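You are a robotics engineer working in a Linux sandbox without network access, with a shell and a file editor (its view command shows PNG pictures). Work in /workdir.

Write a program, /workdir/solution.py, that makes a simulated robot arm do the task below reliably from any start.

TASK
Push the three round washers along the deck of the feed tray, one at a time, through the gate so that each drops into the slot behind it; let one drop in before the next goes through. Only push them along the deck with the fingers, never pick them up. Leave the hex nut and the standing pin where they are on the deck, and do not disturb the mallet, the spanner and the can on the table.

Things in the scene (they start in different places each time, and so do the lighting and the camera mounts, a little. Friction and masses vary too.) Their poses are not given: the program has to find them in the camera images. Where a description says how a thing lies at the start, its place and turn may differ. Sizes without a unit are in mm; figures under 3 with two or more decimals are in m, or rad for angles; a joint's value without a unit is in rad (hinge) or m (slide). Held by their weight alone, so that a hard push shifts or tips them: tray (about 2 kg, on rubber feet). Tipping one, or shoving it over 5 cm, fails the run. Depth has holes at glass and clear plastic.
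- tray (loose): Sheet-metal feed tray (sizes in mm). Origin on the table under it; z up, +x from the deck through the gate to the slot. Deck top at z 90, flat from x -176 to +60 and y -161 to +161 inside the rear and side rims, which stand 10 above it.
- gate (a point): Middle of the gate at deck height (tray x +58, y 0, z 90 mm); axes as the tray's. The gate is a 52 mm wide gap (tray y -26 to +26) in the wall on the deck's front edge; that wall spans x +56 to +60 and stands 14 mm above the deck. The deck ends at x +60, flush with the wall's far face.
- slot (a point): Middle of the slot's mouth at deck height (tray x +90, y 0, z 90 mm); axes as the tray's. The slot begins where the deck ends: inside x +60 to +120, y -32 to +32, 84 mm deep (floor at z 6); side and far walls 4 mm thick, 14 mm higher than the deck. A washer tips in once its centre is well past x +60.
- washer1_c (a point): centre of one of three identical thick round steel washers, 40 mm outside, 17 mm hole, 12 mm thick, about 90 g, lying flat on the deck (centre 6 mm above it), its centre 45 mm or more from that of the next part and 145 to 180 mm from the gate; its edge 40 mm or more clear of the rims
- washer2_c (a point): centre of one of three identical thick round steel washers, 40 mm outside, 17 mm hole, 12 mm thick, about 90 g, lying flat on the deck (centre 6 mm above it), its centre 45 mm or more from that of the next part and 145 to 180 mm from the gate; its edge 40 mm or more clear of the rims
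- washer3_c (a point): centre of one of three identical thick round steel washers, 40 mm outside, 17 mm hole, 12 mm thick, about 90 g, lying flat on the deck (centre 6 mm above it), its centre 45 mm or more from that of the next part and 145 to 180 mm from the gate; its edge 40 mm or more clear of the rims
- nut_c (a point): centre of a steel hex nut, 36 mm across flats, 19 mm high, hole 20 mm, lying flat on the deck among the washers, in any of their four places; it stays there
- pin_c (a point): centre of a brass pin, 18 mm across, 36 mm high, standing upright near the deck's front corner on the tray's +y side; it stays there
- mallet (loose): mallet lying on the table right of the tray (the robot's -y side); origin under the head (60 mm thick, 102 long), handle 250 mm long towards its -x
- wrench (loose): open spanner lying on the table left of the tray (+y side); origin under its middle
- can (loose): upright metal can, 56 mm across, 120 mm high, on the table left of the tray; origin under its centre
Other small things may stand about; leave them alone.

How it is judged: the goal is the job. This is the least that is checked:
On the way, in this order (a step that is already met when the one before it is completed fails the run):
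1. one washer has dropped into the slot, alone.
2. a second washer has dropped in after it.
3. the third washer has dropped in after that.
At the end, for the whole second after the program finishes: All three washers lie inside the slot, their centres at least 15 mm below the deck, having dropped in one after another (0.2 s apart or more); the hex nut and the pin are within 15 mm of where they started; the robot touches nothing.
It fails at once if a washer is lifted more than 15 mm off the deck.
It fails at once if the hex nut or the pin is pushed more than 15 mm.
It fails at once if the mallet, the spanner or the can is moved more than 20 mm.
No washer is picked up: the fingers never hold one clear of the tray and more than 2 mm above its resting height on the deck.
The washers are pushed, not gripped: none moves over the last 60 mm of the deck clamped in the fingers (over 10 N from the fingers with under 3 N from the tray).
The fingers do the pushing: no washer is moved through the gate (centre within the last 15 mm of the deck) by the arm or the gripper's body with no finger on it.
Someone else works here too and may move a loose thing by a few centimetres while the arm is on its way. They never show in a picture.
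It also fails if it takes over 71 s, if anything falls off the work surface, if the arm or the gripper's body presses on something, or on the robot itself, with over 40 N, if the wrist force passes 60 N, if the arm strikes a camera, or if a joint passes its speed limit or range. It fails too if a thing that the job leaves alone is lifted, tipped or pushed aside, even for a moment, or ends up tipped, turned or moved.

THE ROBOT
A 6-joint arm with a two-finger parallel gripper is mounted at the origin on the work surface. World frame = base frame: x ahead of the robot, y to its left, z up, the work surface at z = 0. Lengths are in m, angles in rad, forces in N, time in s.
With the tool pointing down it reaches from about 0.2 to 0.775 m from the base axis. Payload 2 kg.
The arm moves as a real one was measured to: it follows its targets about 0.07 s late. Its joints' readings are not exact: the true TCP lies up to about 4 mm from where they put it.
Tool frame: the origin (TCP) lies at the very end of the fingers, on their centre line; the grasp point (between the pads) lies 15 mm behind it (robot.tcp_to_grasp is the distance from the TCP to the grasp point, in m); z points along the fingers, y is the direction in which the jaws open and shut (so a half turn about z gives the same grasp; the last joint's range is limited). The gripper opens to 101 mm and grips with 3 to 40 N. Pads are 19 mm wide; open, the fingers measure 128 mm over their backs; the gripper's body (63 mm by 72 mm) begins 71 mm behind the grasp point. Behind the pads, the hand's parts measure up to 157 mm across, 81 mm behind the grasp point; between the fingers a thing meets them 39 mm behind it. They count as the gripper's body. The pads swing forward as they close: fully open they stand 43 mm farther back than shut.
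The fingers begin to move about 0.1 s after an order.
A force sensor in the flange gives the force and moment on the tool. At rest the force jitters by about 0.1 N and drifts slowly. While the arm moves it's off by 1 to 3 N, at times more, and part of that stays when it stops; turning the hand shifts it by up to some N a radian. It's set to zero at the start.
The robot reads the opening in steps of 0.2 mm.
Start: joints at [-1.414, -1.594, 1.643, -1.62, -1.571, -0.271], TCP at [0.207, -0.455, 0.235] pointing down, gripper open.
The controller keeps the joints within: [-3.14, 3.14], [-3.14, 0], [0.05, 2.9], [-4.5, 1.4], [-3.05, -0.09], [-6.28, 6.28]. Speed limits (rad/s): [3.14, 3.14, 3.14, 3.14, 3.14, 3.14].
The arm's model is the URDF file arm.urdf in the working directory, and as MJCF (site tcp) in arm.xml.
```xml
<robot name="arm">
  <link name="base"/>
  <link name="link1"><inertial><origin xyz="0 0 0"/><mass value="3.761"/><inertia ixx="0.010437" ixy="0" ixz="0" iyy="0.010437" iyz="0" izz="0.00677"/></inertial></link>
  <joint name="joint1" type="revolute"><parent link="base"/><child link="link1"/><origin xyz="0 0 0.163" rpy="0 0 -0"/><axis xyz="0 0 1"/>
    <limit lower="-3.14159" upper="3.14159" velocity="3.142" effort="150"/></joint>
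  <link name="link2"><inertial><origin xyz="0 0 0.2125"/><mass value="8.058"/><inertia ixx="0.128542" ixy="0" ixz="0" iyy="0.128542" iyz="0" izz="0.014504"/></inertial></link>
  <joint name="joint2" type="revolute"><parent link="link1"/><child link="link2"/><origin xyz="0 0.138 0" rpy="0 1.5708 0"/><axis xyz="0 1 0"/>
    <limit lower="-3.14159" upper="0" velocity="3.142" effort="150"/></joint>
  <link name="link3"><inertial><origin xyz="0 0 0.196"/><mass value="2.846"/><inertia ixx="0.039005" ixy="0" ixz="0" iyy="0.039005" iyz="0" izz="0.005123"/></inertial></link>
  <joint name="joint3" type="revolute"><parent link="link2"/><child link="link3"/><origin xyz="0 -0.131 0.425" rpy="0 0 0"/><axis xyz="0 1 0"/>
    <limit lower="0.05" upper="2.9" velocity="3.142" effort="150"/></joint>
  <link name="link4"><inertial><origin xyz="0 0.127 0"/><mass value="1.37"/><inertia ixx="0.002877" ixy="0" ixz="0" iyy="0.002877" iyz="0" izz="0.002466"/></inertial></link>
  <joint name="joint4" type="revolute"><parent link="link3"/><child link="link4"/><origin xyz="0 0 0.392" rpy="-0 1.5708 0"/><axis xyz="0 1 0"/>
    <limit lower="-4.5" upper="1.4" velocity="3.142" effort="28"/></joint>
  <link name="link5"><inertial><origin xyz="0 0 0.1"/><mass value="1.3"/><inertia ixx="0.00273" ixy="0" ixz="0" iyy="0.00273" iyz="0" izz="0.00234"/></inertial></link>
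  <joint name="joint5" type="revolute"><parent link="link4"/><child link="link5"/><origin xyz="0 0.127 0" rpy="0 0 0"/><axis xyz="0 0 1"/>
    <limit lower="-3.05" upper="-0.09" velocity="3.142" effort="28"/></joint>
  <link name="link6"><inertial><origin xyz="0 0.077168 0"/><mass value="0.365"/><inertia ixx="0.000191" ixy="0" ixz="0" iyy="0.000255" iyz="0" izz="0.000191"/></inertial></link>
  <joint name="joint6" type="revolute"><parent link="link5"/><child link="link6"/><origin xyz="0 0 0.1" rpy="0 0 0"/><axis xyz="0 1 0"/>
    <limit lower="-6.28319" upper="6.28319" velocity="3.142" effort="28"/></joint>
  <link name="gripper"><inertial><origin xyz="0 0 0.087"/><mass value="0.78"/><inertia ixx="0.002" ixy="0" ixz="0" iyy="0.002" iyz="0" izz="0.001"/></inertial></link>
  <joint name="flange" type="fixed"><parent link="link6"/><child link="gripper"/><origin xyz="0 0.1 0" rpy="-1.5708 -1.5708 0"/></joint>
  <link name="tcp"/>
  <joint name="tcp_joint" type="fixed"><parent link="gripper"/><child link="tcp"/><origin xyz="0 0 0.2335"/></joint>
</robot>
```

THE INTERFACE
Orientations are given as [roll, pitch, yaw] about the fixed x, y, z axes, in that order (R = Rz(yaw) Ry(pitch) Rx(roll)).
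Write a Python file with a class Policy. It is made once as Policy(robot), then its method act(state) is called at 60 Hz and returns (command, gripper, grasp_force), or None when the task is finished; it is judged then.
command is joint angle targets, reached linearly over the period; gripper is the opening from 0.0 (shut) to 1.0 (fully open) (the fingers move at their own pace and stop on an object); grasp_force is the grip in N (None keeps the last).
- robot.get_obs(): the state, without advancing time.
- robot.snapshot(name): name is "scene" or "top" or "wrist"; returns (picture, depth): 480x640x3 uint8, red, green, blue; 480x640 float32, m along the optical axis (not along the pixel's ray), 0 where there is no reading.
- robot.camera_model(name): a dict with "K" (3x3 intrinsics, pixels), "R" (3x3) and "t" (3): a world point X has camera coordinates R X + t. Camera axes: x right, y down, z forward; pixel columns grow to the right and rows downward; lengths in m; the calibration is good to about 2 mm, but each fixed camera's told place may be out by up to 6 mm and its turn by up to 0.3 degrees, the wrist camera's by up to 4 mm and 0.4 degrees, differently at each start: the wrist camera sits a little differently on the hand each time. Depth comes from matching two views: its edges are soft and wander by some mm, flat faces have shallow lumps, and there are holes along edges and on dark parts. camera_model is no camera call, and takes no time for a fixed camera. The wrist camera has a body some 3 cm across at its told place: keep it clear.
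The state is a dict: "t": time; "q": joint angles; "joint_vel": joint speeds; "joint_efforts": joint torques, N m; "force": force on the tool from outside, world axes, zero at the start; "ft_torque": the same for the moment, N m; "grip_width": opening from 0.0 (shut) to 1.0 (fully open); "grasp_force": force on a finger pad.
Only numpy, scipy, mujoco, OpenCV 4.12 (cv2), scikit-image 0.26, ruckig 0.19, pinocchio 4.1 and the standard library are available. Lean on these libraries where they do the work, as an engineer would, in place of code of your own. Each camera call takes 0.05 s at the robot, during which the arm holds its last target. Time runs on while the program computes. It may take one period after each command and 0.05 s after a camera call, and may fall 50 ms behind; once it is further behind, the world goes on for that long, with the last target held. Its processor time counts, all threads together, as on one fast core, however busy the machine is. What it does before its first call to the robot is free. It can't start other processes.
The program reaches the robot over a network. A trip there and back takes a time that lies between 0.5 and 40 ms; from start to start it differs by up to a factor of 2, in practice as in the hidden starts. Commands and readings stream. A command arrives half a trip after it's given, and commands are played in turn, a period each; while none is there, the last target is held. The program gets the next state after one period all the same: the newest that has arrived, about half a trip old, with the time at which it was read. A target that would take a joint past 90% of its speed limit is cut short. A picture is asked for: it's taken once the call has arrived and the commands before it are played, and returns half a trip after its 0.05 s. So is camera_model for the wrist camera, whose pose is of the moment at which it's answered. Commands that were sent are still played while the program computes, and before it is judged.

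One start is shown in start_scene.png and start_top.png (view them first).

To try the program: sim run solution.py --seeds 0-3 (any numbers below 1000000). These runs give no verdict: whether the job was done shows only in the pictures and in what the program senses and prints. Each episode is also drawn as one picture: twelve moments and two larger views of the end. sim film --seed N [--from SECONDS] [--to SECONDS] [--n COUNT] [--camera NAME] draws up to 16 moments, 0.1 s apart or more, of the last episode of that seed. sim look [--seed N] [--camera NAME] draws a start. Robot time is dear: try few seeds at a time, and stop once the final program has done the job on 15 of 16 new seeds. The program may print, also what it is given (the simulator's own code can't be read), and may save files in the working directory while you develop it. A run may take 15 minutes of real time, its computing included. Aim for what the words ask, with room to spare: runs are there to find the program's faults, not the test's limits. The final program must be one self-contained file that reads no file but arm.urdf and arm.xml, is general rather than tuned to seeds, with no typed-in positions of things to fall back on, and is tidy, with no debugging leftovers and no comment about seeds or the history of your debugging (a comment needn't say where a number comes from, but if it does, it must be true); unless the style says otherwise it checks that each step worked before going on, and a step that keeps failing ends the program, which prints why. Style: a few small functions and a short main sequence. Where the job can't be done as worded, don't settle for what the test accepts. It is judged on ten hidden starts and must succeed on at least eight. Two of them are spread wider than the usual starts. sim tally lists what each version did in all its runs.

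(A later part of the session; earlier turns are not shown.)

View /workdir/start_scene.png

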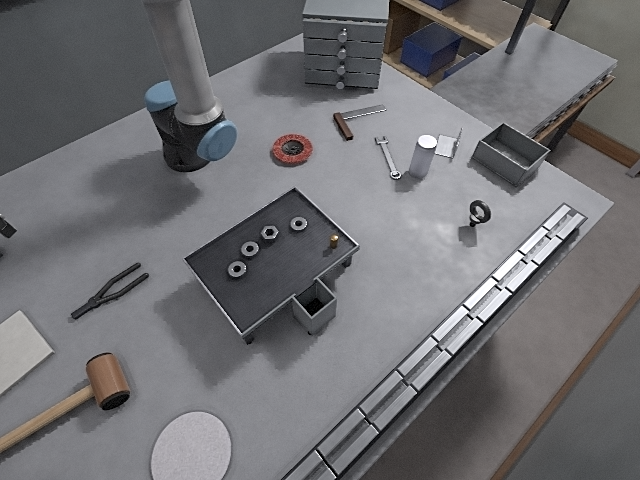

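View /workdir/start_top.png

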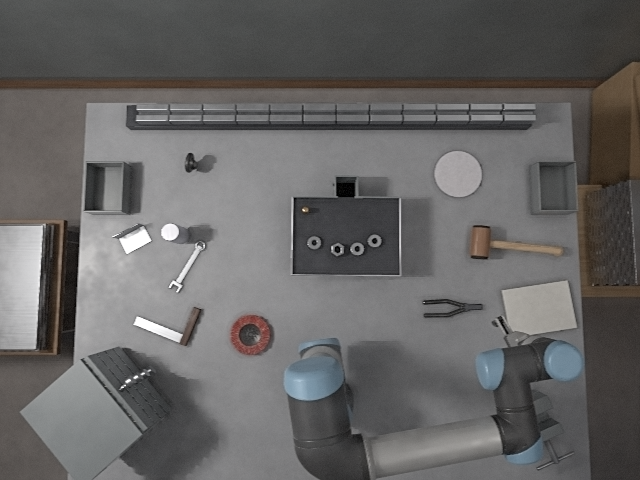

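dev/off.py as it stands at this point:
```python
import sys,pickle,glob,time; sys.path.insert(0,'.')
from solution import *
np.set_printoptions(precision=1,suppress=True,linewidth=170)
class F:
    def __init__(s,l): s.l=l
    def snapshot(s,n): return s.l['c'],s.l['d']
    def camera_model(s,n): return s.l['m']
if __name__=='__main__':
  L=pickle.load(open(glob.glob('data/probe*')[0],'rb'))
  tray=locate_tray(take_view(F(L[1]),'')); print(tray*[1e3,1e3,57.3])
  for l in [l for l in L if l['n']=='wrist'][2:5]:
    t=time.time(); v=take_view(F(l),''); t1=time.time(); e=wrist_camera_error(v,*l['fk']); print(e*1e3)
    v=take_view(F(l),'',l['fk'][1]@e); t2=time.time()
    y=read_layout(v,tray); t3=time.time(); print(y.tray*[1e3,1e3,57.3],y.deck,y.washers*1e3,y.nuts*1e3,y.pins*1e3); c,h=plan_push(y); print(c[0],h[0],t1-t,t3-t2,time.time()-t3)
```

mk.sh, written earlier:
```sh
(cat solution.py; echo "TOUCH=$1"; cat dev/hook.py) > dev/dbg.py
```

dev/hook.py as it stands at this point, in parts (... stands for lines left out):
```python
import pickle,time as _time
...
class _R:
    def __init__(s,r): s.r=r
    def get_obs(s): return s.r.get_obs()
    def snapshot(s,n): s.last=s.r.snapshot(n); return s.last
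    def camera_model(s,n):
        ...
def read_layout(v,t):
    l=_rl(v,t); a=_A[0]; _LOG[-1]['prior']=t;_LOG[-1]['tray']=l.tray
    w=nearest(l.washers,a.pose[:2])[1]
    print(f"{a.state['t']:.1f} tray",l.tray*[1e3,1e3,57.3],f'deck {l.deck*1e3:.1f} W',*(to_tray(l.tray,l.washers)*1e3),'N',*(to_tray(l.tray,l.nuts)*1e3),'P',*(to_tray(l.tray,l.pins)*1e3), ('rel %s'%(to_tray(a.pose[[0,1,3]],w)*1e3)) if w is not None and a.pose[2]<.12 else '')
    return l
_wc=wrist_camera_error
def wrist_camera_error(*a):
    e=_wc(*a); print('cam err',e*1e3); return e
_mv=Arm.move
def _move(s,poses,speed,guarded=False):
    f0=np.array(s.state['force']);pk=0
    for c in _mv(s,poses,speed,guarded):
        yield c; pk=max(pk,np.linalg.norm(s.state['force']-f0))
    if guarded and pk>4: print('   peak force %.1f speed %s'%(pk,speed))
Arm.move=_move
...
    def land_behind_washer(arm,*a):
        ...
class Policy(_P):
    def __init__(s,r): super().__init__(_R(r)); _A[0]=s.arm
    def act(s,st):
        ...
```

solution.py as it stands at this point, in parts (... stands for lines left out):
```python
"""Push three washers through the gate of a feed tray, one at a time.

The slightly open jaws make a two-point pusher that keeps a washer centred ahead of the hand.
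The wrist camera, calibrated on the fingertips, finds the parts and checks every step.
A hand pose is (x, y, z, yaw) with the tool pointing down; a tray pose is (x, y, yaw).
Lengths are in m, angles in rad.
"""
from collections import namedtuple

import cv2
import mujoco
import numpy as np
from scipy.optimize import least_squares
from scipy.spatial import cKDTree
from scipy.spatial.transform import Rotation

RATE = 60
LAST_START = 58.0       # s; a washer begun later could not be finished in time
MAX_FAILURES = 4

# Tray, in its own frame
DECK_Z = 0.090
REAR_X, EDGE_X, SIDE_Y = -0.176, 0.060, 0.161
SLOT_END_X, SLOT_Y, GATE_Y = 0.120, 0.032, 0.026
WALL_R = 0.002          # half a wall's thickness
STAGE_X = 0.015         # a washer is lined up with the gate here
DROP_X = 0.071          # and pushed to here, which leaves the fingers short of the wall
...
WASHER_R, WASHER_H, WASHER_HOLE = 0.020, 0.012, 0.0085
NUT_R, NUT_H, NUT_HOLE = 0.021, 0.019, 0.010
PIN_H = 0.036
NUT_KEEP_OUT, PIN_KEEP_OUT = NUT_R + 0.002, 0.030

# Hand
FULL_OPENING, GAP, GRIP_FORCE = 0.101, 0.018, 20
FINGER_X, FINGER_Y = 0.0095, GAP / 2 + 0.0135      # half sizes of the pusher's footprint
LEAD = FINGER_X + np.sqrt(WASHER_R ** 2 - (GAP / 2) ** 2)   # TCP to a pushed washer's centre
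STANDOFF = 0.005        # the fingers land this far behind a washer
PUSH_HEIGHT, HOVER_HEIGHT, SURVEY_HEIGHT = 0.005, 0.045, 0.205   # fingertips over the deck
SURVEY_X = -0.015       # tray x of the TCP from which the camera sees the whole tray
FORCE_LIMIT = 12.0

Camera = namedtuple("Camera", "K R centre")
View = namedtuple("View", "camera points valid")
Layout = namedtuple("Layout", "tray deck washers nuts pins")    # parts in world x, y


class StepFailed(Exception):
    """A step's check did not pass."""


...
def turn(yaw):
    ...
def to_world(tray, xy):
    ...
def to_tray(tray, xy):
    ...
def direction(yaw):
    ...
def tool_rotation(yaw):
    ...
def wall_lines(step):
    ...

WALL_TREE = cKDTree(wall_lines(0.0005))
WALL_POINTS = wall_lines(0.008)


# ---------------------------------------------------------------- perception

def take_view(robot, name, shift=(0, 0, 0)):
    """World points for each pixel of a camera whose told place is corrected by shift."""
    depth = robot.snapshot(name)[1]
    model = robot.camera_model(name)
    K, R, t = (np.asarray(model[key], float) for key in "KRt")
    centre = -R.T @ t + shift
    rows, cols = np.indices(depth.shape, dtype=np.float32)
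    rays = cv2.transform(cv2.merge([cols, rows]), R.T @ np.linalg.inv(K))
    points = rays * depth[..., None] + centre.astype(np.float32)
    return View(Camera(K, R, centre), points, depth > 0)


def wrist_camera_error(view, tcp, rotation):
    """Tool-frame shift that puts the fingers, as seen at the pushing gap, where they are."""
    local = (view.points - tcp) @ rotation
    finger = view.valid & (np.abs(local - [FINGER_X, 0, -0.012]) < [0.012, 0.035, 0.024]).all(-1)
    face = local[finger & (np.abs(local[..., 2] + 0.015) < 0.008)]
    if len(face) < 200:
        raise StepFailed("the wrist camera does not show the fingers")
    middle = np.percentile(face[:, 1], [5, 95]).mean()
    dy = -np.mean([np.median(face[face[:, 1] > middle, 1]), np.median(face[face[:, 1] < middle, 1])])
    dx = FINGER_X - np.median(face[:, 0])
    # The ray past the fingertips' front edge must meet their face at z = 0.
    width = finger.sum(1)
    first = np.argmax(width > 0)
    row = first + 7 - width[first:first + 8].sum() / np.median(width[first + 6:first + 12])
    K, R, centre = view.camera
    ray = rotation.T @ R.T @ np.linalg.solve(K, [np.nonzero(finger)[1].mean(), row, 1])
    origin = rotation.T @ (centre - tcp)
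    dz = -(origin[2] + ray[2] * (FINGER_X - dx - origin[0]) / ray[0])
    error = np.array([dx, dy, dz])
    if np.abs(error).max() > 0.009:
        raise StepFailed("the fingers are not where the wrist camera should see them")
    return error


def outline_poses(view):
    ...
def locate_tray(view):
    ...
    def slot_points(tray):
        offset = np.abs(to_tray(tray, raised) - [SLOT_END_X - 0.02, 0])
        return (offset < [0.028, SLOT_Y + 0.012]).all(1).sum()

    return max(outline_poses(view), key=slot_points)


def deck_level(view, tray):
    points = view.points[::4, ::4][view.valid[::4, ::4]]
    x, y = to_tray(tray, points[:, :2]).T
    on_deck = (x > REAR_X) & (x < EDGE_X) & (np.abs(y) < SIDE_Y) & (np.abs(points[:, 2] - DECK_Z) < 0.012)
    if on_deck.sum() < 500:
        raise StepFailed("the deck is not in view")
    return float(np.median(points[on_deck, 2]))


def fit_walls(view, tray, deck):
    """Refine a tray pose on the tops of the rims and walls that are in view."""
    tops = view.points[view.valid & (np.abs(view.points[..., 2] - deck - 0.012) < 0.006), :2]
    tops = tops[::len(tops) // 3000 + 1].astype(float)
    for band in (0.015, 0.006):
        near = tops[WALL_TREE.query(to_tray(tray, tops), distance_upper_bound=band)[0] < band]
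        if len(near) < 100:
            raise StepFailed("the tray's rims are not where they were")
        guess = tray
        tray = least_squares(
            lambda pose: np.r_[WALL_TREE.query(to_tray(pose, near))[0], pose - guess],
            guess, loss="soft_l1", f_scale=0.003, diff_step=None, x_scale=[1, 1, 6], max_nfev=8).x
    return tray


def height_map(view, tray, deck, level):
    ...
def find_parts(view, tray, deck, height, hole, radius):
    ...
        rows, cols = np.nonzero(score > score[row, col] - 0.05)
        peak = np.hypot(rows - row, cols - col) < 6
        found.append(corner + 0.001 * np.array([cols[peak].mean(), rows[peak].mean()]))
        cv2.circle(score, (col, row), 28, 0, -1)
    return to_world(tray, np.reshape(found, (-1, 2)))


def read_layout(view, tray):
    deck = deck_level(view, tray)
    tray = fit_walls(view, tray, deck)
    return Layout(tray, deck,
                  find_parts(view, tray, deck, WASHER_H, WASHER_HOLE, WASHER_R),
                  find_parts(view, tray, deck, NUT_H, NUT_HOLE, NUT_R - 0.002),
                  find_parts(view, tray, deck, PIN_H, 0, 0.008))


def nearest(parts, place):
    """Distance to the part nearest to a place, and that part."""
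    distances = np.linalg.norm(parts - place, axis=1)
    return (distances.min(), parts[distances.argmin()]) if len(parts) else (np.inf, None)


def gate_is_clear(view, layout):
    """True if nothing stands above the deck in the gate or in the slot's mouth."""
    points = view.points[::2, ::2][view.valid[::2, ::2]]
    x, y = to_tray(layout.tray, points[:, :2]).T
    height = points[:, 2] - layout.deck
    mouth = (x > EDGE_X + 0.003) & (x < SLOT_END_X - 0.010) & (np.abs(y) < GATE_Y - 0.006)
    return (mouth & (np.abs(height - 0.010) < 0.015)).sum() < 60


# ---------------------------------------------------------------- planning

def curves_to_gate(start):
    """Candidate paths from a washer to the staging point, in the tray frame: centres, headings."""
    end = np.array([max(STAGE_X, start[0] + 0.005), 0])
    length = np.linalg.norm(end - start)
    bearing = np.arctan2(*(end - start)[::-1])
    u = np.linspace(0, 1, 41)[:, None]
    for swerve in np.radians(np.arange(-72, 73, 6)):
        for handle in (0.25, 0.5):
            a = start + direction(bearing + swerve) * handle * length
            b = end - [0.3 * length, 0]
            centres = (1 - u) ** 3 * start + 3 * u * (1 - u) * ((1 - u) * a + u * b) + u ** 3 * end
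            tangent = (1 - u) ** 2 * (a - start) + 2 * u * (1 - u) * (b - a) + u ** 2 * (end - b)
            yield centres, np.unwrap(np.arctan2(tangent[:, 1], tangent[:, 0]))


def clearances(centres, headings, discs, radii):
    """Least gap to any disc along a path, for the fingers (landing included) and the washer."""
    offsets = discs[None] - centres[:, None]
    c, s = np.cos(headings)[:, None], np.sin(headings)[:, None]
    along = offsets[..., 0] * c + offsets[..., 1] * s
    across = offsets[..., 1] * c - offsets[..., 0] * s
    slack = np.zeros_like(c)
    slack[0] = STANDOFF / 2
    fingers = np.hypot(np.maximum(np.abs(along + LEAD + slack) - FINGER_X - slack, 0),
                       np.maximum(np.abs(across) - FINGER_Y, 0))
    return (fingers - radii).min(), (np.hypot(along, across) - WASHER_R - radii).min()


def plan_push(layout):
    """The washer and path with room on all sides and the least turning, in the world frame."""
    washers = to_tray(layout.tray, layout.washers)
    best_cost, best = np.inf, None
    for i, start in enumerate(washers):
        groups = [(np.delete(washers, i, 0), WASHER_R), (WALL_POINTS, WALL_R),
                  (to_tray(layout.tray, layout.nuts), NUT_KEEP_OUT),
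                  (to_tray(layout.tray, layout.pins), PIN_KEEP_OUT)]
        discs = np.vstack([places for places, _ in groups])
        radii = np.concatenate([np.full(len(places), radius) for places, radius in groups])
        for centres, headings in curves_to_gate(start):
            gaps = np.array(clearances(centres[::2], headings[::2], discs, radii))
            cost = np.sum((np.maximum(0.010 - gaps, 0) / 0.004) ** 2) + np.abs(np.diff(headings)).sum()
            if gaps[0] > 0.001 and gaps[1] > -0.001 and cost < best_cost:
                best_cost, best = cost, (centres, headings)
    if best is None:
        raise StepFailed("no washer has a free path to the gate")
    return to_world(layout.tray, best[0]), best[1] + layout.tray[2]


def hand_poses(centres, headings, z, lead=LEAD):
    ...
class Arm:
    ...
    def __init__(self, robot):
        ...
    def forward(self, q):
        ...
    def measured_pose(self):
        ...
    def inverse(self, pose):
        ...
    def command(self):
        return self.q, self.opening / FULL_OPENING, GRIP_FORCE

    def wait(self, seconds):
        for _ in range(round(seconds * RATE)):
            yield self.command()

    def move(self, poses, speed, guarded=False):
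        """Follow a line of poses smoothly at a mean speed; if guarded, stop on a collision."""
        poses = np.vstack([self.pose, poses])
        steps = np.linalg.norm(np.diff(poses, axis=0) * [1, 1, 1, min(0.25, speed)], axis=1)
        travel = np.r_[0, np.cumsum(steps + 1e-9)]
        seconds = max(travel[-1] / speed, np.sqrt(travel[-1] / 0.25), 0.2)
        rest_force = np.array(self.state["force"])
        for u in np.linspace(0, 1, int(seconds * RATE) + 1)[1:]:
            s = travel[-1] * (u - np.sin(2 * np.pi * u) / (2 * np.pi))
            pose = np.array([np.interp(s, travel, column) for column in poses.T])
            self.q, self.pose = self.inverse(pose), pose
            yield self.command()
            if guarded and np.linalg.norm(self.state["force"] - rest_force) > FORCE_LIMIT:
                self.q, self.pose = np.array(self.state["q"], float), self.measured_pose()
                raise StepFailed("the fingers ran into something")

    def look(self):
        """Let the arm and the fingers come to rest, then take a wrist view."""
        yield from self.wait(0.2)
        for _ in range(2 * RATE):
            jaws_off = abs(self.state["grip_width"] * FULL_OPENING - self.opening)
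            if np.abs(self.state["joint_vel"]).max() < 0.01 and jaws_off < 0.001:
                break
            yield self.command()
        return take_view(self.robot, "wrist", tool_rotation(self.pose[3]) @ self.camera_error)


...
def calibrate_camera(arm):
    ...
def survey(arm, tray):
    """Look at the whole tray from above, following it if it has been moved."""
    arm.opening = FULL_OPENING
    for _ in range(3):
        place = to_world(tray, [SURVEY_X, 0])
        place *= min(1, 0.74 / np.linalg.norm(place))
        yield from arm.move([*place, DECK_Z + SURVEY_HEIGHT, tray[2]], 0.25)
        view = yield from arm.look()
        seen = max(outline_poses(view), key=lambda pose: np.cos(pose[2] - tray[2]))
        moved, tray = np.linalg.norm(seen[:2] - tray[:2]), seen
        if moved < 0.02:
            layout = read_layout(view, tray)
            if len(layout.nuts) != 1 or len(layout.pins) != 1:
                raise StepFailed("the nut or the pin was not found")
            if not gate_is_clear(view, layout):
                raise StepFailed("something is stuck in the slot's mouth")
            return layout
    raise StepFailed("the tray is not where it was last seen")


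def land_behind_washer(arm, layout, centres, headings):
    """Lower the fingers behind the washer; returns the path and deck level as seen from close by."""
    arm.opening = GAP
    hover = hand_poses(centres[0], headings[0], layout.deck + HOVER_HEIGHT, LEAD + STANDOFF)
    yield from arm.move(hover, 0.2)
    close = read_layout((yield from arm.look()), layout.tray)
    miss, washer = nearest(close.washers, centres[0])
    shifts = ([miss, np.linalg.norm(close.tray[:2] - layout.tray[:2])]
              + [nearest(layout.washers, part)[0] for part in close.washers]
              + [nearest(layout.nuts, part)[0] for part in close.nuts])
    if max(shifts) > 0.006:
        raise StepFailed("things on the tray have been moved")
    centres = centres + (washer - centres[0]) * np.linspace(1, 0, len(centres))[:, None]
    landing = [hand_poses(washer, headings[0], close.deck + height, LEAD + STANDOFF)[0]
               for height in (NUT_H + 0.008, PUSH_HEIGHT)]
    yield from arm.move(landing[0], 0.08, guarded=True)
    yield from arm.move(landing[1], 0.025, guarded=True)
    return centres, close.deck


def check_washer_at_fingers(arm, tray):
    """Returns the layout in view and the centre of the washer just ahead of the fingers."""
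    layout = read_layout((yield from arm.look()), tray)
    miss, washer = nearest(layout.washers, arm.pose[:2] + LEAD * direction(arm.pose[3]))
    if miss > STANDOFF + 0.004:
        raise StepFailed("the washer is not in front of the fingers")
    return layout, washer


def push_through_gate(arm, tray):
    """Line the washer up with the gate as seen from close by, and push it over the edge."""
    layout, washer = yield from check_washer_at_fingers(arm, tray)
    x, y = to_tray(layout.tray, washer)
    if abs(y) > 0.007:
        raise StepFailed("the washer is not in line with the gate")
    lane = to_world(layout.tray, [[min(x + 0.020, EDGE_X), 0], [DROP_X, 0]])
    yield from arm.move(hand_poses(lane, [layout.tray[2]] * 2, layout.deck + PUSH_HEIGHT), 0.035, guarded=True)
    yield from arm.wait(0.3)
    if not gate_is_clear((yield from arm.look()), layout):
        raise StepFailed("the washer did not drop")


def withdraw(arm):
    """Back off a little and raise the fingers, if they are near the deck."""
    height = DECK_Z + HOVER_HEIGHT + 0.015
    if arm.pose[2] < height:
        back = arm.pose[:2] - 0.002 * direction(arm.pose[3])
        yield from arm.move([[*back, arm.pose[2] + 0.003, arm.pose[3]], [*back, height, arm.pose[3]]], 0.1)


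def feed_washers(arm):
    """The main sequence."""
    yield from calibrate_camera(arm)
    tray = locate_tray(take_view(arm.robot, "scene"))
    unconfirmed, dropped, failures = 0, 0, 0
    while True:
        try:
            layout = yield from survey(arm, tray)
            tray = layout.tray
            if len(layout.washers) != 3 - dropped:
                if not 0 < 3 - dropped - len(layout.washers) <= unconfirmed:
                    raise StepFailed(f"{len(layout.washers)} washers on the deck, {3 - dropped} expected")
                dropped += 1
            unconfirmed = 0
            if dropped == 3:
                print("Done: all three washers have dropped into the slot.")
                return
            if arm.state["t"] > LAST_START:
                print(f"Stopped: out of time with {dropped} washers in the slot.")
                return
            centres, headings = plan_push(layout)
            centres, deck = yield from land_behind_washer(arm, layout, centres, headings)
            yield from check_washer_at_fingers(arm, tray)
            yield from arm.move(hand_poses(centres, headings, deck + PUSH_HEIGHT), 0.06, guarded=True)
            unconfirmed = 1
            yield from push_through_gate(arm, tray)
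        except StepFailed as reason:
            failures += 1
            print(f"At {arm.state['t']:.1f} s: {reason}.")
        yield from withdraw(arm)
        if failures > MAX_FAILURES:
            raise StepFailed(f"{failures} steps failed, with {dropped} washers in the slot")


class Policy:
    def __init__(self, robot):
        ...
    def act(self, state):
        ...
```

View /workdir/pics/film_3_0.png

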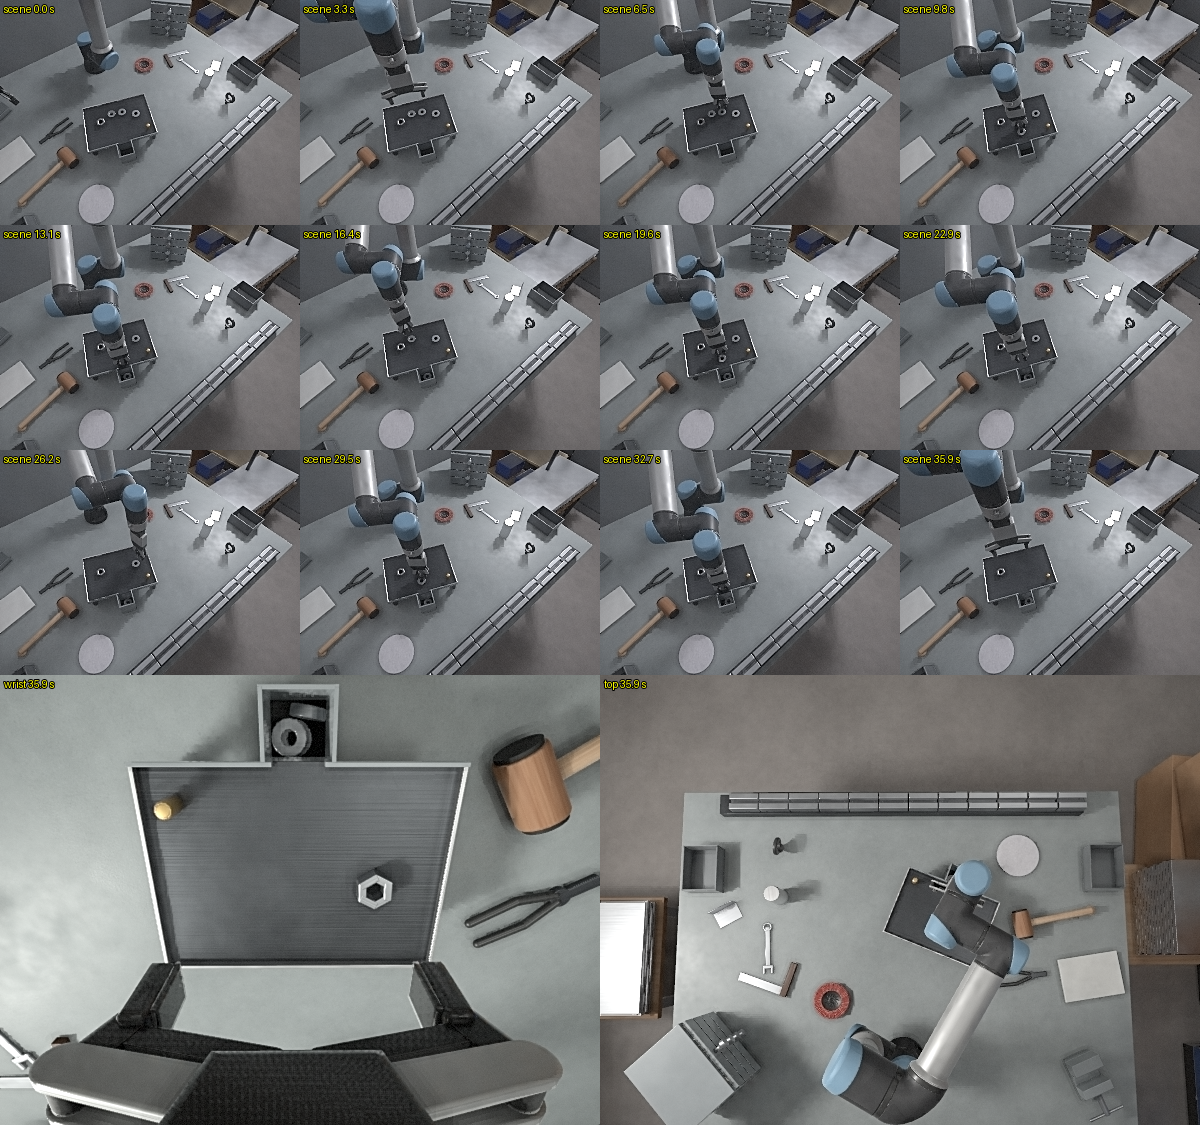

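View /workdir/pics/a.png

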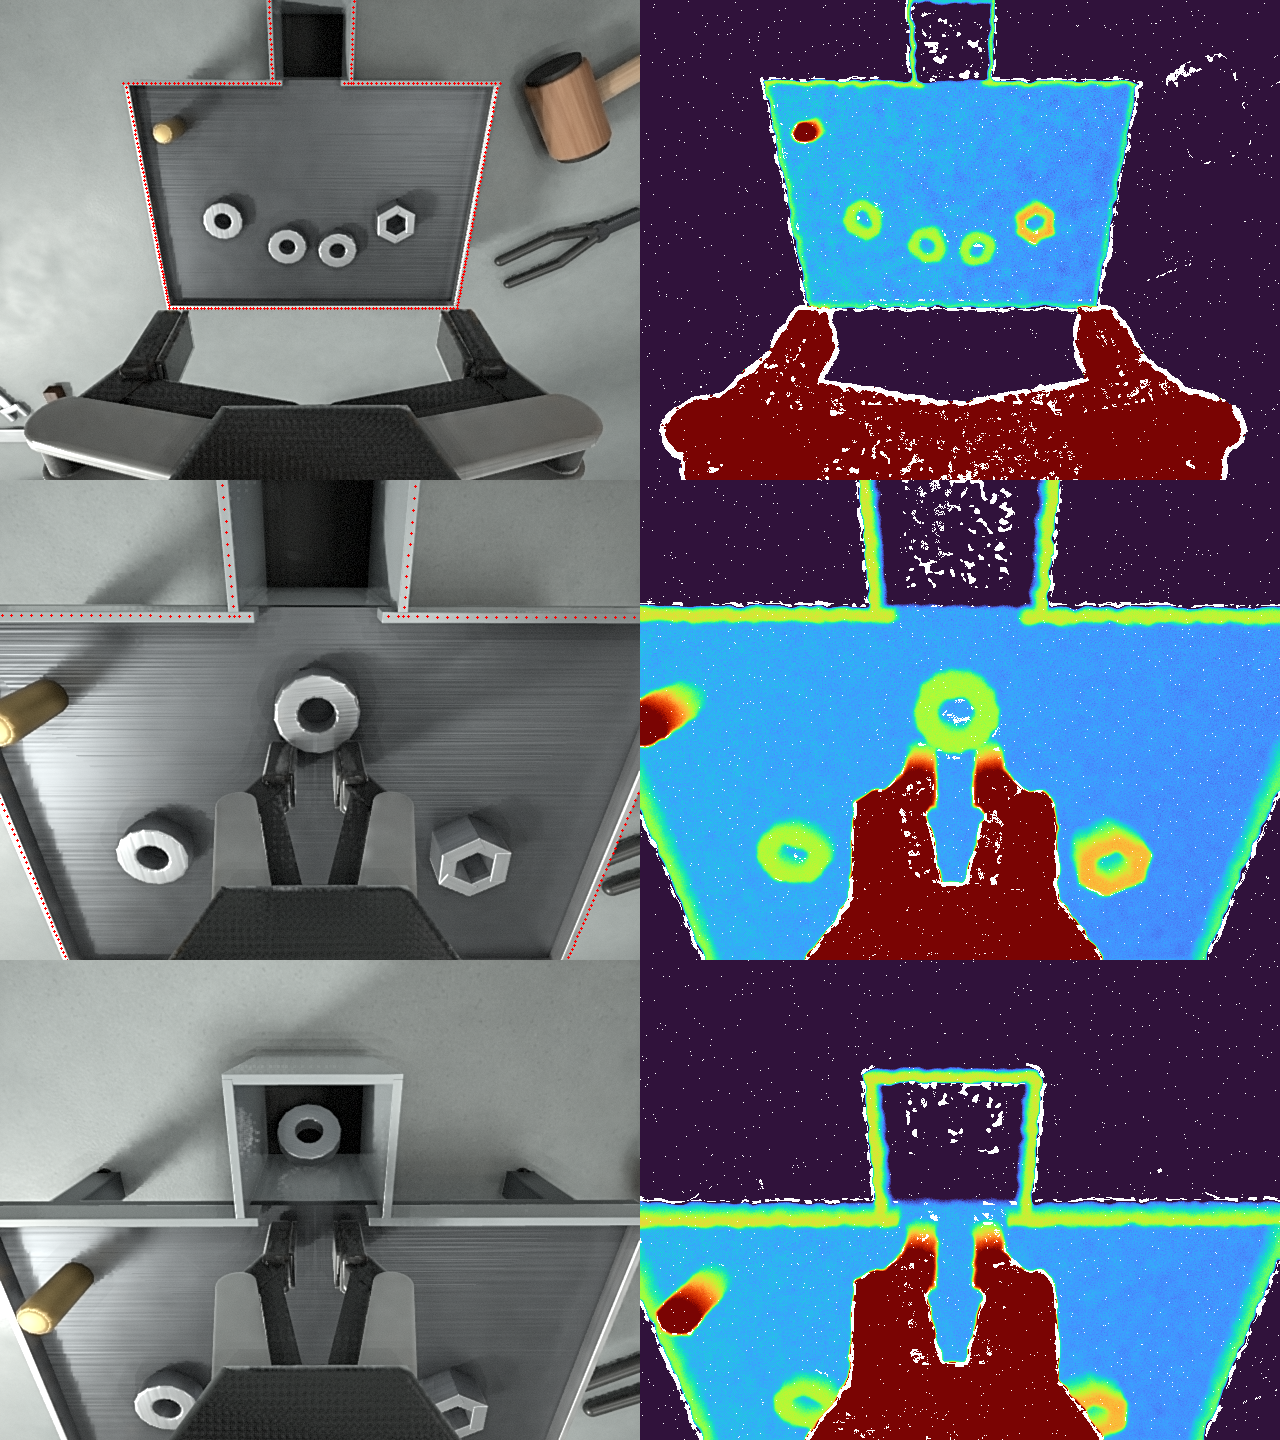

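```bash
cd /workdir; python3 - <<'E'
s=open('solution.py').read()
def rep(a,b):
    global s
    assert s.count(a)==1,a
    s=s.replace(a,b)
def between(a,b,new):
    global s
    i=s.index(a); j=s.index(b,i); s=s[:i]+new+s[j:]
rep("FORCE_LIMIT = 12.0\n","LANDING_FORCE, PUSHING_FORCE = 7.0, 15.0           # N; more than this is a collision\nTIP_UNSEEN = 0.0027     # the fingertips reach this much farther than depth pictures show\n")
rep('View = namedtuple("View", "camera points valid")','View = namedtuple("View", "camera points valid pivot")   # pivot: the point known best')
rep('def take_view(robot, name, shift=(0, 0, 0)):','def take_view(robot, name, shift=(0, 0, 0), pivot=None):')
rep("points, depth > 0)","points, depth > 0, pivot)")
rep("    width = finger.sum(1)\n    first = np.argmax(width > 0)","    width = cv2.morphologyEx(finger.astype(np.uint8), cv2.MORPH_CLOSE, np.ones((3, 5))).sum(1)\n    first = np.argmax(width > 3)")
rep("dz = -(origin[2] + ray[2] * (FINGER_X - dx - origin[0]) / ray[0])","dz = -(origin[2] + ray[2] * (FINGER_X - dx - origin[0]) / ray[0]) - TIP_UNSEEN")
rep("    # The ray past the fingertips' front edge must meet their face at z = 0.","    # The ray past the fingertips' front edge tells where along their face they end.")
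between("def deck_level","def fit_walls",'''def level_view(view, tray):
    """Tilt a view about its pivot so that the deck is level; returns it and the deck's height."""
    points = view.points[::4, ::4][view.valid[::4, ::4]]
    x, y = to_tray(tray, points[:, :2]).T
    points = points[(x > REAR_X + 0.01) & (x < EDGE_X - 0.01) & (np.abs(y) < SIDE_Y - 0.01)
                    & (np.abs(points[:, 2] - DECK_Z) < 0.015)] - view.pivot
    if len(points) < 500:
        raise StepFailed("the deck is not in view")
    basis = np.c_[points[:, :2], np.ones(len(points))]
    plane = np.array([0, 0, np.median(points[:, 2])])
    for band in (0.005, 0.003, 0.002):
        near = np.abs(basis @ plane - points[:, 2]) < band
        plane = np.linalg.lstsq(basis[near], points[near, 2], rcond=None)[0]
    tilt = Rotation.from_rotvec([-plane[1], plane[0], 0]).as_matrix()
    offset = view.pivot - tilt @ view.pivot
    K, R, centre = view.camera
    level = view._replace(camera=Camera(K, R @ tilt.T, tilt @ centre + offset),
                          points=cv2.transform(view.points, np.c_[tilt, offset]))
    return level, view.pivot[2] + plane[2]


''')
rep("tops[::len(tops) // 3000 + 1]","tops[::len(tops) // 1500 + 1]")
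rep(" diff_step=None,","")
between("def read_layout","def nearest",'''def mouth_is_clear(view, tray, deck):
    """True if nothing lies at deck height in the slot's mouth."""
    points = view.points[::2, ::2][view.valid[::2, ::2]]
    x, y = to_tray(tray, points[:, :2]).T
    mouth = (x > EDGE_X + 0.005) & (x < SLOT_END_X - 0.010) & (np.abs(y) < GATE_Y - 0.006)
    return (mouth & (np.abs(points[:, 2] - deck - 0.010) < 0.015)).sum() < 30


def read_layout(view, tray):
    view, deck = level_view(view, tray)
    tray = fit_walls(view, tray, deck)
    return Layout(tray, deck,
                  find_parts(view, tray, deck, WASHER_H, WASHER_HOLE, WASHER_R),
                  find_parts(view, tray, deck, NUT_H, NUT_HOLE, NUT_R - 0.002),
                  find_parts(view, tray, deck, PIN_H, 0, 0.007),
                  mouth_is_clear(view, tray, deck))


''')
between("def gate_is_clear","# ------","")
rep('"tray deck washers nuts pins")    # parts','"tray deck washers nuts pins mouth_clear")   # parts')
rep("    for i, start in enumerate(washers):\n","    in_gate = np.flatnonzero(np.linalg.norm(washers - [EDGE_X, 0], axis=1) < 2 * WASHER_R)\n    for i in in_gate if len(in_gate) else range(len(washers)):\n")
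rep("curves_to_gate(start):\n            gaps","curves_to_gate(washers[i]):\n            gaps")
rep('''speed, guarded=False):
        """Follow a line of poses smoothly at a mean speed; if guarded, stop on a collision."""''','''speed, force_limit=np.inf):
        """Follow a line of poses smoothly at a mean speed, stopping if the force passes the limit."""''')
rep('if guarded and np.linalg.norm(self.state["force"] - rest_force) > FORCE_LIMIT','if np.linalg.norm(self.state["force"] - rest_force) > force_limit')
rep('''return take_view(self.robot, "wrist", tool_rotation(self.pose[3]) @ self.camera_error)''','''return take_view(self.robot, "wrist", tool_rotation(self.pose[3]) @ self.camera_error, self.pose[:3])''')
rep('''            if not gate_is_clear(view, layout):
                raise StepFailed("something is stuck in the slot's mouth")
''','')
between("def land_behind","def check_washer",'''def land_behind_washer(arm, layout, centres, headings):
    """Lower the fingers behind the washer; returns the path and deck level as seen from close by."""
    arm.opening = GAP
    yield from arm.move(hand_poses(centres[0], headings[0], layout.deck + HOVER_HEIGHT, LEAD + STANDOFF), 0.2)
    close = read_layout((yield from arm.look()), layout.tray)
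    miss, washer = nearest(close.washers, centres[0])
    if miss > 0.012:
        raise StepFailed("the washer has been moved")
    shift = washer - centres[0]
    moves = ([nearest(layout.washers + shift, part)[0] for part in close.washers]
             + [nearest(layout.nuts + shift, part)[0] for part in close.nuts])
    if max(moves) > 0.006:
        raise StepFailed("a part has been moved")
    for height, speed in ((NUT_H + 0.005, 0.04), (PUSH_HEIGHT, 0.01)):
        yield from arm.move(hand_poses(washer, headings[0], close.deck + height, LEAD + STANDOFF),
                            speed, LANDING_FORCE)
    return centres + shift * np.linspace(1, 0, len(centres))[:, None], close.deck


''')
rep("PUSH_HEIGHT), 0.035, guarded=True)","PUSH_HEIGHT),\n                        0.035, PUSHING_FORCE)")
rep("if not gate_is_clear((yield from arm.look()), layout):","if not mouth_is_clear((yield from arm.look()), layout.tray, layout.deck):")
between("def feed_washers","class Policy",'''def feed_one(arm, layout):
    centres, headings = plan_push(layout)
    centres, deck = yield from land_behind_washer(arm, layout, centres, headings)
    yield from check_washer_at_fingers(arm, layout.tray)
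    yield from arm.move(hand_poses(centres, headings, deck + PUSH_HEIGHT), 0.05, PUSHING_FORCE)
    yield from push_through_gate(arm, layout.tray)


def check_count(layout, expected):
    """The number of washers on the deck, if it is an expected one and none hangs in the slot."""
    count = len(layout.washers)
    if count not in expected:
        raise StepFailed(f"{count} washers on the deck, {min(expected)} expected")
    if count < max(expected) and not layout.mouth_clear:
        raise StepFailed("a washer is stuck in the slot's mouth")
    return count


def feed_washers(arm):
    """The main sequence."""
    yield from calibrate_camera(arm)
    tray = locate_tray(take_view(arm.robot, "scene"))
    expected, failures = {WASHERS}, 0
    while failures < MAX_FAILURES:
        try:
            layout = yield from survey(arm, tray)
            tray, left = layout.tray, check_count(layout, expected)
            if left == 0:
                print("Done: all the washers have dropped into the slot.")
                return
            if arm.state["t"] > LAST_START:
                print(f"Stopped: out of time with {left} washers on the deck.")
                return
            expected = {left, left - 1}
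            yield from feed_one(arm, layout)
        except StepFailed as reason:
            failures += 1
            print(f"At {arm.state['t']:.1f} s: {reason}.")
        yield from withdraw(arm)
    raise StepFailed(f"{failures} steps failed, for the reasons above")


''')
rep("MAX_FAILURES = 4","MAX_FAILURES = 6\nWASHERS = 3")
rep("LAST_START = 58.0 ","LAST_START = 57.0 ")
open('solution.py','w').write(s)
s=open('dev/hook.py').read()
s=s.replace("speed,guarded=False","speed,guarded=np.inf").replace("if guarded and pk>4","if guarded<99 and pk>4")
s=s.replace("    print(f\"{a.state['t']:.1f} tray\"","    if a.pose[2]>.2 or a.pose[2]<.12 and to_tray(l.tray,a.pose[:2])[0]>-30 or VERB: print(f\"{a.state['t']:.1f} tray\"").replace("_LOG=[]","VERB=0;_LOG=[]")
open('dev/hook.py','w').write(s)
E
sh dev/mk.sh 1; sim run dev/dbg.py --seeds 2-5
```

```text
seed 2: ran (43.33 s, 1.33 s of it while the program computed)
  peaks (forces smoothed over 0.04 s; joint_speed as a share of its limit): {'wrist_N': 9.28, 'joint_speed': 0.54}
  printed:
    cam err [ 0.7 -1.7  1.8]
    cam err [ 0.7 -1.6  1.1]
    cam err [ 0.7 -1.2  1.8]
    4.6 tray [612.4  25.4 -19.5] deck 90.8 W [-106.9  -30.6] [-104.5   34.2] [-68.7  91.3] N [-73.5 -85.5] P [ 24.  128.3] 
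    TOUCH clearance 4.1
    10.8 tray [615.5  23.5 -19.6] deck 89.7 W [-107.3   32.9] [-109.9  -31.9] [-72.8  88.4] N [-76.7 -87. ] P [-129.5  -54.5] [-139.4  -25.1] rel [32.7 -0.5]
    13.9 tray [614.1  24.9 -19.6] deck 90.5 W [-68.3  90.9] [13.5  0.6] N [-73.9 -85.9] P [ -7.3 -15.1] [-7.5 16.5] rel [27.6  0.8]
    18.0 tray [612.5  24.9 -19.5] deck 90.8 W [-105.3   34.9] [-68.2  92. ] N [-73.5 -85.6] P [ 24.5 128. ] 
    22.3 tray [613.6  21.5 -19.5] deck 90.0 W [-107.5   36. ] [-71.8  92.5] N [-77.5 -83.2] P [-137.3   31.9] [-125.5   60.5] rel [32.7 -0.2]
    25.4 tray [614.   24.7 -19.4] deck 90.5 W [-68.  91.] [14.   0.7] N [-73.9 -85.1] P [ -7.2 -15. ] [-7. 16.] rel [27.8  1.1]
    29.4 tray [612.6  25.  -19.6] deck 90.8 W [-68.5  90.6] N [-73. -86.] P [ 23.5 128. ] 
    34.1 tray [612.5  22.7 -18.8] deck 90.5 W [-69.9  93.9] N P [ 22.1 128.7] [-96.  108.8] [-69. 124.] rel [32.5  0. ]
    37.7 tray [614.   24.7 -19.5] deck 90.5 W [13.5  0. ] N [-73.9 -85.1] P [-6.8 16. ] [ -7.5 -14.5] rel [27.3  0.2]
    41.8 tray [612.6  25.  -19.5] deck 90.7 W N [-73.9 -85.9] P [ 23.5 128. ] 
    Done: all the washers have dropped into the slot.
    log 2161169
seed 3: ran (44.31 s, 1.5 s of it while the program computed)
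  peaks (forces smoothed over 0.04 s; joint_speed as a share of its limit): {'wrist_N': 10.66, 'joint_speed': 0.51}
  printed:
    cam err [-2.8 -0.8  2.7]
    cam err [-2.7 -0.9  2.1]
    cam err [-2.6 -0.7  2.2]
    4.5 tray [560.8 -24.2   3. ] deck 90.3 W [-79.1  91.1] [-104.8   33.5] [-80.9 -90.6] N [-101.   -37.5] P [ 13.  120.5] 
    TOUCH clearance 4.6
    10.9 tray [562.8 -26.8   3.1] deck 90.0 W [-80.5  92. ] [-107.    34.5] [-83.7 -88.1] N [-103.   -36.7] P [-125.5   59.2] [-137.1   30.4] rel [32.9 -0.1]
    14.0 tray [562.4 -24.4   3.1] deck 90.8 W [-81.1 -89.7] [-78.5  90.6] [13.5  1.5] N P [ 12.9 117.9] [-7.3 16.1] [ -7.5 -14.6] rel [27.5  1.2]
    17.9 tray [560.8 -24.2   3. ] deck 90.2 W [-78.7  91.1] [-80.8 -90.5] N [-100.9  -37.9] P [ 12.5 120. ] 
    22.7 tray [561.8 -26.2   3.4] deck 90.3 W [-80.   92.5] N P [  9.5 120.2] [-81.9 122.8] [-107.4  105.6] rel [32.8  0.4]
    26.3 tray [562.4 -24.5   3.1] deck 90.8 W [-81.1 -89.1] [13.5  0.8] N P [ 12.5 118.2] [-7.6 16.1] [ -7.8 -14.8] rel [27.4  0.5]
    30.3 tray [560.8 -24.1   3. ] deck 90.2 W [-81.4 -91.9] N [-101.   -38.2] P [ 12.  119.5] 
    34.8 tray [564.9 -24.9   2.7] deck 90.5 W [-82.5 -92. ] N [-103.   -39.7] P [-112.3  -95.7] [ -93.3 -120.2] rel [32.4  0. ]
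    38.5 tray [562.4 -24.3   3.1] deck 90.8 W [13.7  0.9] N P [ 12.5 118.4] [-7.5 16.2] [ -7.7 -14.9] rel [27.6  0.7]
    42.6 tray [560.9 -24.5   3. ] deck 90.2 W N [-101.1  -38.3] P [ 11.  119.7] 
    Done: all the washers have dropped into the slot.
    log 2161166
seed 4: ran (42.73 s, 1.38 s of it while the program computed)
  peaks (forces smoothed over 0.04 s; joint_speed as a share of its limit): {'wrist_N': 7.53, 'joint_speed': 0.52}
  printed:
    cam err [-1.9 -0.8 -1.9]
    cam err [-2.1 -0.4 -1.8]
    cam err [-2.1 -0.6 -1.6]
    4.7 tray [619.8  80.5 -19.8] deck 90.2 W [-74.1 -90.9] [-98.5 -30.5] [-105.3   36.1] N [-69.1  95.1] P [ 19.8 115.8] 
    TOUCH clearance 3.9
    10.7 tray [622.5  79.7 -19.7] deck 89.7 W [-76.  -91.5] [-107.1   34.9] [-100.9  -33.1] N P [-131.  -28.] [-119.7  -56.3] rel [32.6 -0.4]
    13.7 tray [621.5  80.2 -19.7] deck 90.5 W [-74.1 -90.7] [13.5  1. ] N [-69.1  94.9] P [ 19.6 114.7] [-7.5 15.5] [ -7.5 -15.5] rel [27.6  1.2]
    17.6 tray [619.9  80.7 -19.8] deck 90.2 W [-105.9   35.9] [-74.4 -91.1] N [-68.9  95.1] P [ 19.5 115.5] 
    21.9 tray [621.   77.8 -19.7] deck 90.1 W [-107.    37.3] [-77.2 -88.9] N [-71.3  96. ] P [-125.5   61.5] [-137.    34.2] rel [32.5 -0.1]
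    25.0 tray [621.5  80.1 -19.7] deck 90.5 W [-73.9 -90.7] [13.5  0.8] N [-69.3  94.9] P [ 19.8 114.6] [-7.6 15.5] [ -7.8 -15. ] rel [27.6  0.9]
    29.0 tray [620.   80.4 -19.8] deck 90.2 W [-74.7 -90.9] N [-68.9  95.9] P [ 19.8 115.2] 
    33.7 tray [622.8  79.4 -20.4] deck 89.8 W [-74.5 -92.2] N P [-102.  -105.8] [ -76.  -122.2] rel [32.6 -0.5]
       peak force 4.6 speed 0.05
    37.2 tray [621.5  80.2 -19.7] deck 90.5 W [14.  1.] N [-69.  95.] P [ 19.7 114.8] [-7.6 15.1] [ -7.4 -15.4] rel [27.8  1.4]
    41.2 tray [619.9  80.5 -19.7] deck 90.2 W N [-68.7  95.1] P [ 19.6 115.2] 
    Done: all the washers have dropped into the slot.
    log 2161169
seed 5: ran (44.02 s, 1.32 s of it while the program computed)
  peaks (forces smoothed over 0.04 s; joint_speed as a share of its limit): {'wrist_N': 8.94, 'joint_speed': 0.51}
  printed:
    cam err [-4.5 -1.6 -0.5]
    cam err [-4.5 -1.6 -0.5]
    cam err [-4.5 -1.5 -1.2]
    4.9 tray [582.2 167.  -10.7] deck 89.7 W [-81.2 -91. ] [-111.   -24.8] [-76.6  88.9] N [-105.    39.2] P [ 24.3 115. ] 
    TOUCH clearance 3.6
    10.9 tray [585.  165.6 -10.6] deck 89.3 W [-84.  -91.5] [-79.5  87.4] [-112.3  -26.1] N [-107.    37.7] P [-142.2  -19.2] [-133.4  -48.6] rel [33.1 -0.2]
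    14.0 tray [584.  166.9 -10.7] deck 90.1 W [-76.9  88.9] [-81.5 -90.5] [13.9 -0.9] N P [ 23.9 113.6] [ -7.4 -15.4] [-7.4 15.6] rel [28.  -0.7]
    18.0 tray [582.2 167.3 -10.7] deck 89.6 W [-77.  89.] [-81.1 -90.6] N [-104.8   39. ] P [ 24.  114.7] 
    22.6 tray [586.4 166.  -11.3] deck 89.3 W [-82.9 -92.7] N P [-110.5 -105.5] [ -85.2 -123. ] rel [32.9 -0.1]
    26.3 tray [584.  166.9 -10.6] deck 90.1 W [-76.9  88.9] [13.5 -0.5] N P [ 23.7 113.7] [-8. 16.] [ -8.  -15.8] rel [27.7 -0.6]
    30.3 tray [582.3 167.2 -10.7] deck 89.6 W [-77.   88.5] N [-105.   39.] P [ 24.  114.5] 
    34.8 tray [582.5 165.1 -10.1] deck 90.0 W [-78.   90.7] N [-106.5   41. ] P [ 21.7 115.1] [-107.4   98.5] [-85.2 120. ] rel [32.8 -0. ]
    38.4 tray [584.1 166.8 -10.6] deck 90.0 W [13.5 -1. ] N P [ 23.9 113.7] [-7.5 15.6] [ -8.2 -15.2] rel [27.7 -1. ]
    42.5 tray [582.1 167.2 -10.7] deck 89.6 W N [-105.    38.8] P [ 24.2 114.2] 
    Done: all the washers have dropped into the slot.
    log 2161167
seed 2 drawn, picture: /workdir/pics/film_7_2.png
seed 3 drawn, picture: /workdir/pics/film_7_3.png
seed 4 drawn, picture: /workdir/pics/film_7_4.png
seed 5 drawn, picture: /workdir/pics/film_7_5.png
4 run
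```

```bash
cd /workdir; python3 - <<'E'
s=open('solution.py').read()
def rep(a,b):
    global s
    assert s.count(a)==1,a
    s=s.replace(a,b)
rep("TIP_UNSEEN = 0.0027","TIP_UNSEEN = 0.0035")
rep("def feed_one(arm, layout):\n","def bring_to_gate(arm, layout):\n    \"\"\"Push the easiest washer to the staging point before the gate.\"\"\"\n")
rep("0.05, PUSHING_FORCE)\n    yield from push_through_gate(arm, layout.tray)\n","0.05, PUSHING_FORCE)\n")
rep("""            expected = {left, left - 1}
            yield from feed_one(arm, layout)
""","""            expected = {left}
            yield from bring_to_gate(arm, layout)
            expected = {left, left - 1}
            yield from push_through_gate(arm, tray)
""")
open('solution.py','w').write(s)
E
cat > dev/marg.py <<'E'
import sys; sys.path.insert(0,'dev')
from off import *
import solution as S
orig=cv2.GaussianBlur; keep=[]
def gb(*a): r=orig(*a); keep.append(r.copy()); return r
cv2.GaussianBlur=gb
def peaks(sc,n):
    o=[]
    for _ in range(n): o.append(sc.max()); cv2.circle(sc,cv2.minMaxLoc(sc)[3],28,0,-1)
    return np.array(o)
M={k:[] for k in 'WNP'}
for f in sorted(glob.glob('data/run*')):
    L=pickle.load(open(f,'rb')); print(f,locate_tray(take_view(F(L[3]),''))*[1e3,1e3,57.3],[round(l['t'],1) for l in L[4:6]],next(l['tray'] for l in L if 'tray' in l)*[1e3,1e3,57.3],end=' ')
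    good={k:[] for k in 'WNP'};bad={k:[] for k in 'WNP'}
    for l in L:
        if 'tray' in l and l['pose'][2]>.2:
            keep.clear(); y=read_layout(take_view(F(l),'',tool_rotation(l['pose'][3])@l['err'],l['pose'][:3]),l['prior'])
            for k,sc in zip('WNP',keep): p=peaks(sc,4); good[k]+=list(p[p>.55]); bad[k]+=list(p[p<=.55])
    print(*['%s %.2f/%.2f'%(k,min(good[k]),max(bad[k])) for k in 'WNP'])
E
python3 dev/marg.py
cat > dev/plan.py <<'E'
import sys; sys.path.insert(0,'.')
from solution import *
rng=np.random.default_rng(0); bad=0; G=[]
for n in range(200):
    while 1:
        r=rng.uniform(.145,.18,4); a=np.cumsum(np.r_[0,rng.uniform(.2,.42,3)]); a+=rng.uniform(-.1,.1)-a.mean()
        P=np.c_[.058-r*np.cos(a),r*np.sin(a)]
        if np.linalg.norm(np.diff(P,axis=0),axis=1).min()>.045 and P[:,0].min()>-.116 and abs(P[:,1]).max()<.101: break
    k=rng.integers(4); W=np.delete(P,k,0); N=P[k:k+1]
    try:
        while len(W):
            c,h=plan_push(Layout(np.zeros(3),.09,W,N,np.array([[.015,.115]]),True)); W=W[np.linalg.norm(W-c[0],axis=1)>1e-6]
            G.append([*clearances(c,h,N,np.array([.0208])),*(clearances(c,h,W,np.full(len(W),.02)) if len(W) else (1,1)),np.abs(h).max()/1e3,np.abs(np.diff(h)).sum()/1e3])
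    except StepFailed: bad+=1; print(np.round(P*1e3),k)
print(bad); print(np.percentile(np.array(G)*1e3,[0,1,5,50,100],axis=0).round(1))
E
python3 dev/plan.py
```

```text
data/run2158375.pkl [591.4  42.3  20.9] [4.8, 6.4] [591.   37.3  19.9] W 0.75/0.27 N 0.72/0.16 P 0.79/0.03
data/run2158383.pkl [ 527.1 -150.7  -22.6] [3.7, 5.1] [ 538.2 -150.8  -22.6] W 0.73/0.24 N 0.71/0.17 P 0.83/0.01
data/run2161166.pkl [556.8 -20.2   3.9] [4.5, 6.1] [560.8 -24.2   3. ] W 0.73/0.28 N 0.70/0.16 P 0.84/0.02
data/run2161167.pkl [583.9 171.1 -10.6] [4.9, 6.5] [582.2 167.  -10.7] W 0.78/0.27 N 0.70/0.16 P 0.82/0.02
data/run2161169.pkl [614.5  89.  -18.9] [4.7, 6.2] [619.8  80.5 -19.8] W 0.78/0.23 N 0.75/0.18 P 0.84/0.05
[[ -82.  -88.]
 [ -99.  -46.]
 [-104.   17.]
 [-103.   71.]] 0
[[ -81.  -71.]
 [ -98.  -29.]
 [-114.   39.]
 [ -83.   91.]] 0
[[ -83.  -92.]
 [ -87.  -43.]
 [-101.   17.]
 [ -93.   69.]] 0
[[ -83.  -75.]
 [ -94.  -31.]
 [-105.   35.]
 [ -86.   91.]] 0
[[ -91.  -85.]
 [-102.  -22.]
 [-115.   42.]
 [ -76.   67.]] 2
[[ -64.  -81.]
 [-101.  -38.]
 [ -92.    7.]
 [-102.   79.]] 1
[[ -77.  -62.]
 [-116.  -36.]
 [ -89.    4.]
 [-105.   51.]] 1
[[-102.  -71.]
 [-112.  -26.]
 [ -93.   41.]
 [ -81.   87.]] 3
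[[ -95.  -73.]
 [-115.  -26.]
 [ -89.   18.]
 [ -92.   65.]] 3
[[-107.  -72.]
 [-109.  -26.]
 [ -90.   15.]
 [ -86.   71.]] 0
[[ -99.  -54.]
 [ -87.   -8.]
 [-111.   43.]
 [ -90.   84.]] 0
11
[[3.20e+00 4.20e+00 2.00e+00 5.10e+00 0.00e+00 1.00e-01]
 [3.50e+00 4.90e+00 4.70e+00 5.70e+00 1.00e-01 1.00e-01]
 [5.60e+00 6.70e+00 6.40e+00 7.20e+00 2.00e-01 2.00e-01]
 [2.25e+01 2.81e+01 4.26e+01 4.97e+01 7.00e-01 8.00e-01]
 [7.82e+01 9.10e+01 1.00e+03 1.00e+03 1.10e+00 2.30e+00]]
```

```bash
cd /workdir; python3 - <<'E'
s=open('solution.py').read()
def rep(a,b):
    global s
    assert s.count(a)==1,a
    s=s.replace(a,b)
i=s.index("def curves_to_gate"); j=s.index("def clearances")
s=s[:i]+'''def curves_to_gate(start):
    """Candidate paths from a washer to the staging point, in the tray frame: centres, hand yaws.

    The hand may start a little askew to the path, so that the fingers trail clear of a neighbour.
    """
    end = np.array([max(STAGE_X, start[0] + 0.005), 0])
    length = np.linalg.norm(end - start)
    bearing = np.arctan2(*(end - start)[::-1])
    u = np.linspace(0, 1, 41)[:, None]
    for swerve, handle in product(np.radians(np.arange(-72, 73, 6)), (0.25, 0.5)):
        a = start + direction(bearing + swerve) * handle * length
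        b = end - [0.3 * length, 0]
        centres = (1 - u) ** 3 * start + 3 * u * (1 - u) * ((1 - u) * a + u * b) + u ** 3 * end
        tangent = (1 - u) ** 2 * (a - start) + 2 * u * (1 - u) * (b - a) + u ** 2 * (end - b)
        headings = np.unwrap(np.arctan2(tangent[:, 1], tangent[:, 0]))
        for skew in (0, -SKEW, SKEW):
            yield centres, headings + skew * (1 - u[:, 0] ** 2), skew


'''+s[j:]
rep("from collections import namedtuple\n","from collections import namedtuple\nfrom itertools import product\n")
rep("STANDOFF = 0.005 ","SKEW = 0.22             # about half the angle at which a washer would leave one finger\nSTANDOFF = 0.005 ")
rep("for centres, headings in curves_to_gate","for centres, headings, skew in curves_to_gate")
rep("            cost = np.sum((np.maximum(0.010 - gaps, 0) / 0.004) ** 2) + np.abs(np.diff(headings)).sum()\n","            crowding = np.sum((np.maximum(0.010 - gaps, 0) / 0.004) ** 2)\n            cost = crowding + np.abs(np.diff(headings)).sum() + 2 * abs(skew)\n")
rep("gaps[0] > 0.001 and gaps[1] > -0.001","gaps[0] > 0 and gaps[1] > -0.002")
open('solution.py','w').write(s)
E
time python3 dev/plan.py | tail -20
```

```text
0
[[5.80e+00 4.20e+00 5.40e+00 5.10e+00 0.00e+00 1.00e-01]
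 [6.60e+00 4.70e+00 6.90e+00 5.80e+00 1.00e-01 1.00e-01]
 [9.50e+00 6.50e+00 8.10e+00 7.00e+00 1.00e-01 2.00e-01]
 [2.17e+01 2.55e+01 4.48e+01 5.24e+01 7.00e-01 8.00e-01]
 [7.82e+01 9.10e+01 1.00e+03 1.00e+03 1.30e+00 2.10e+00]]

real	1m7.583s
user	1m7.939s
sys	0m0.212s
```

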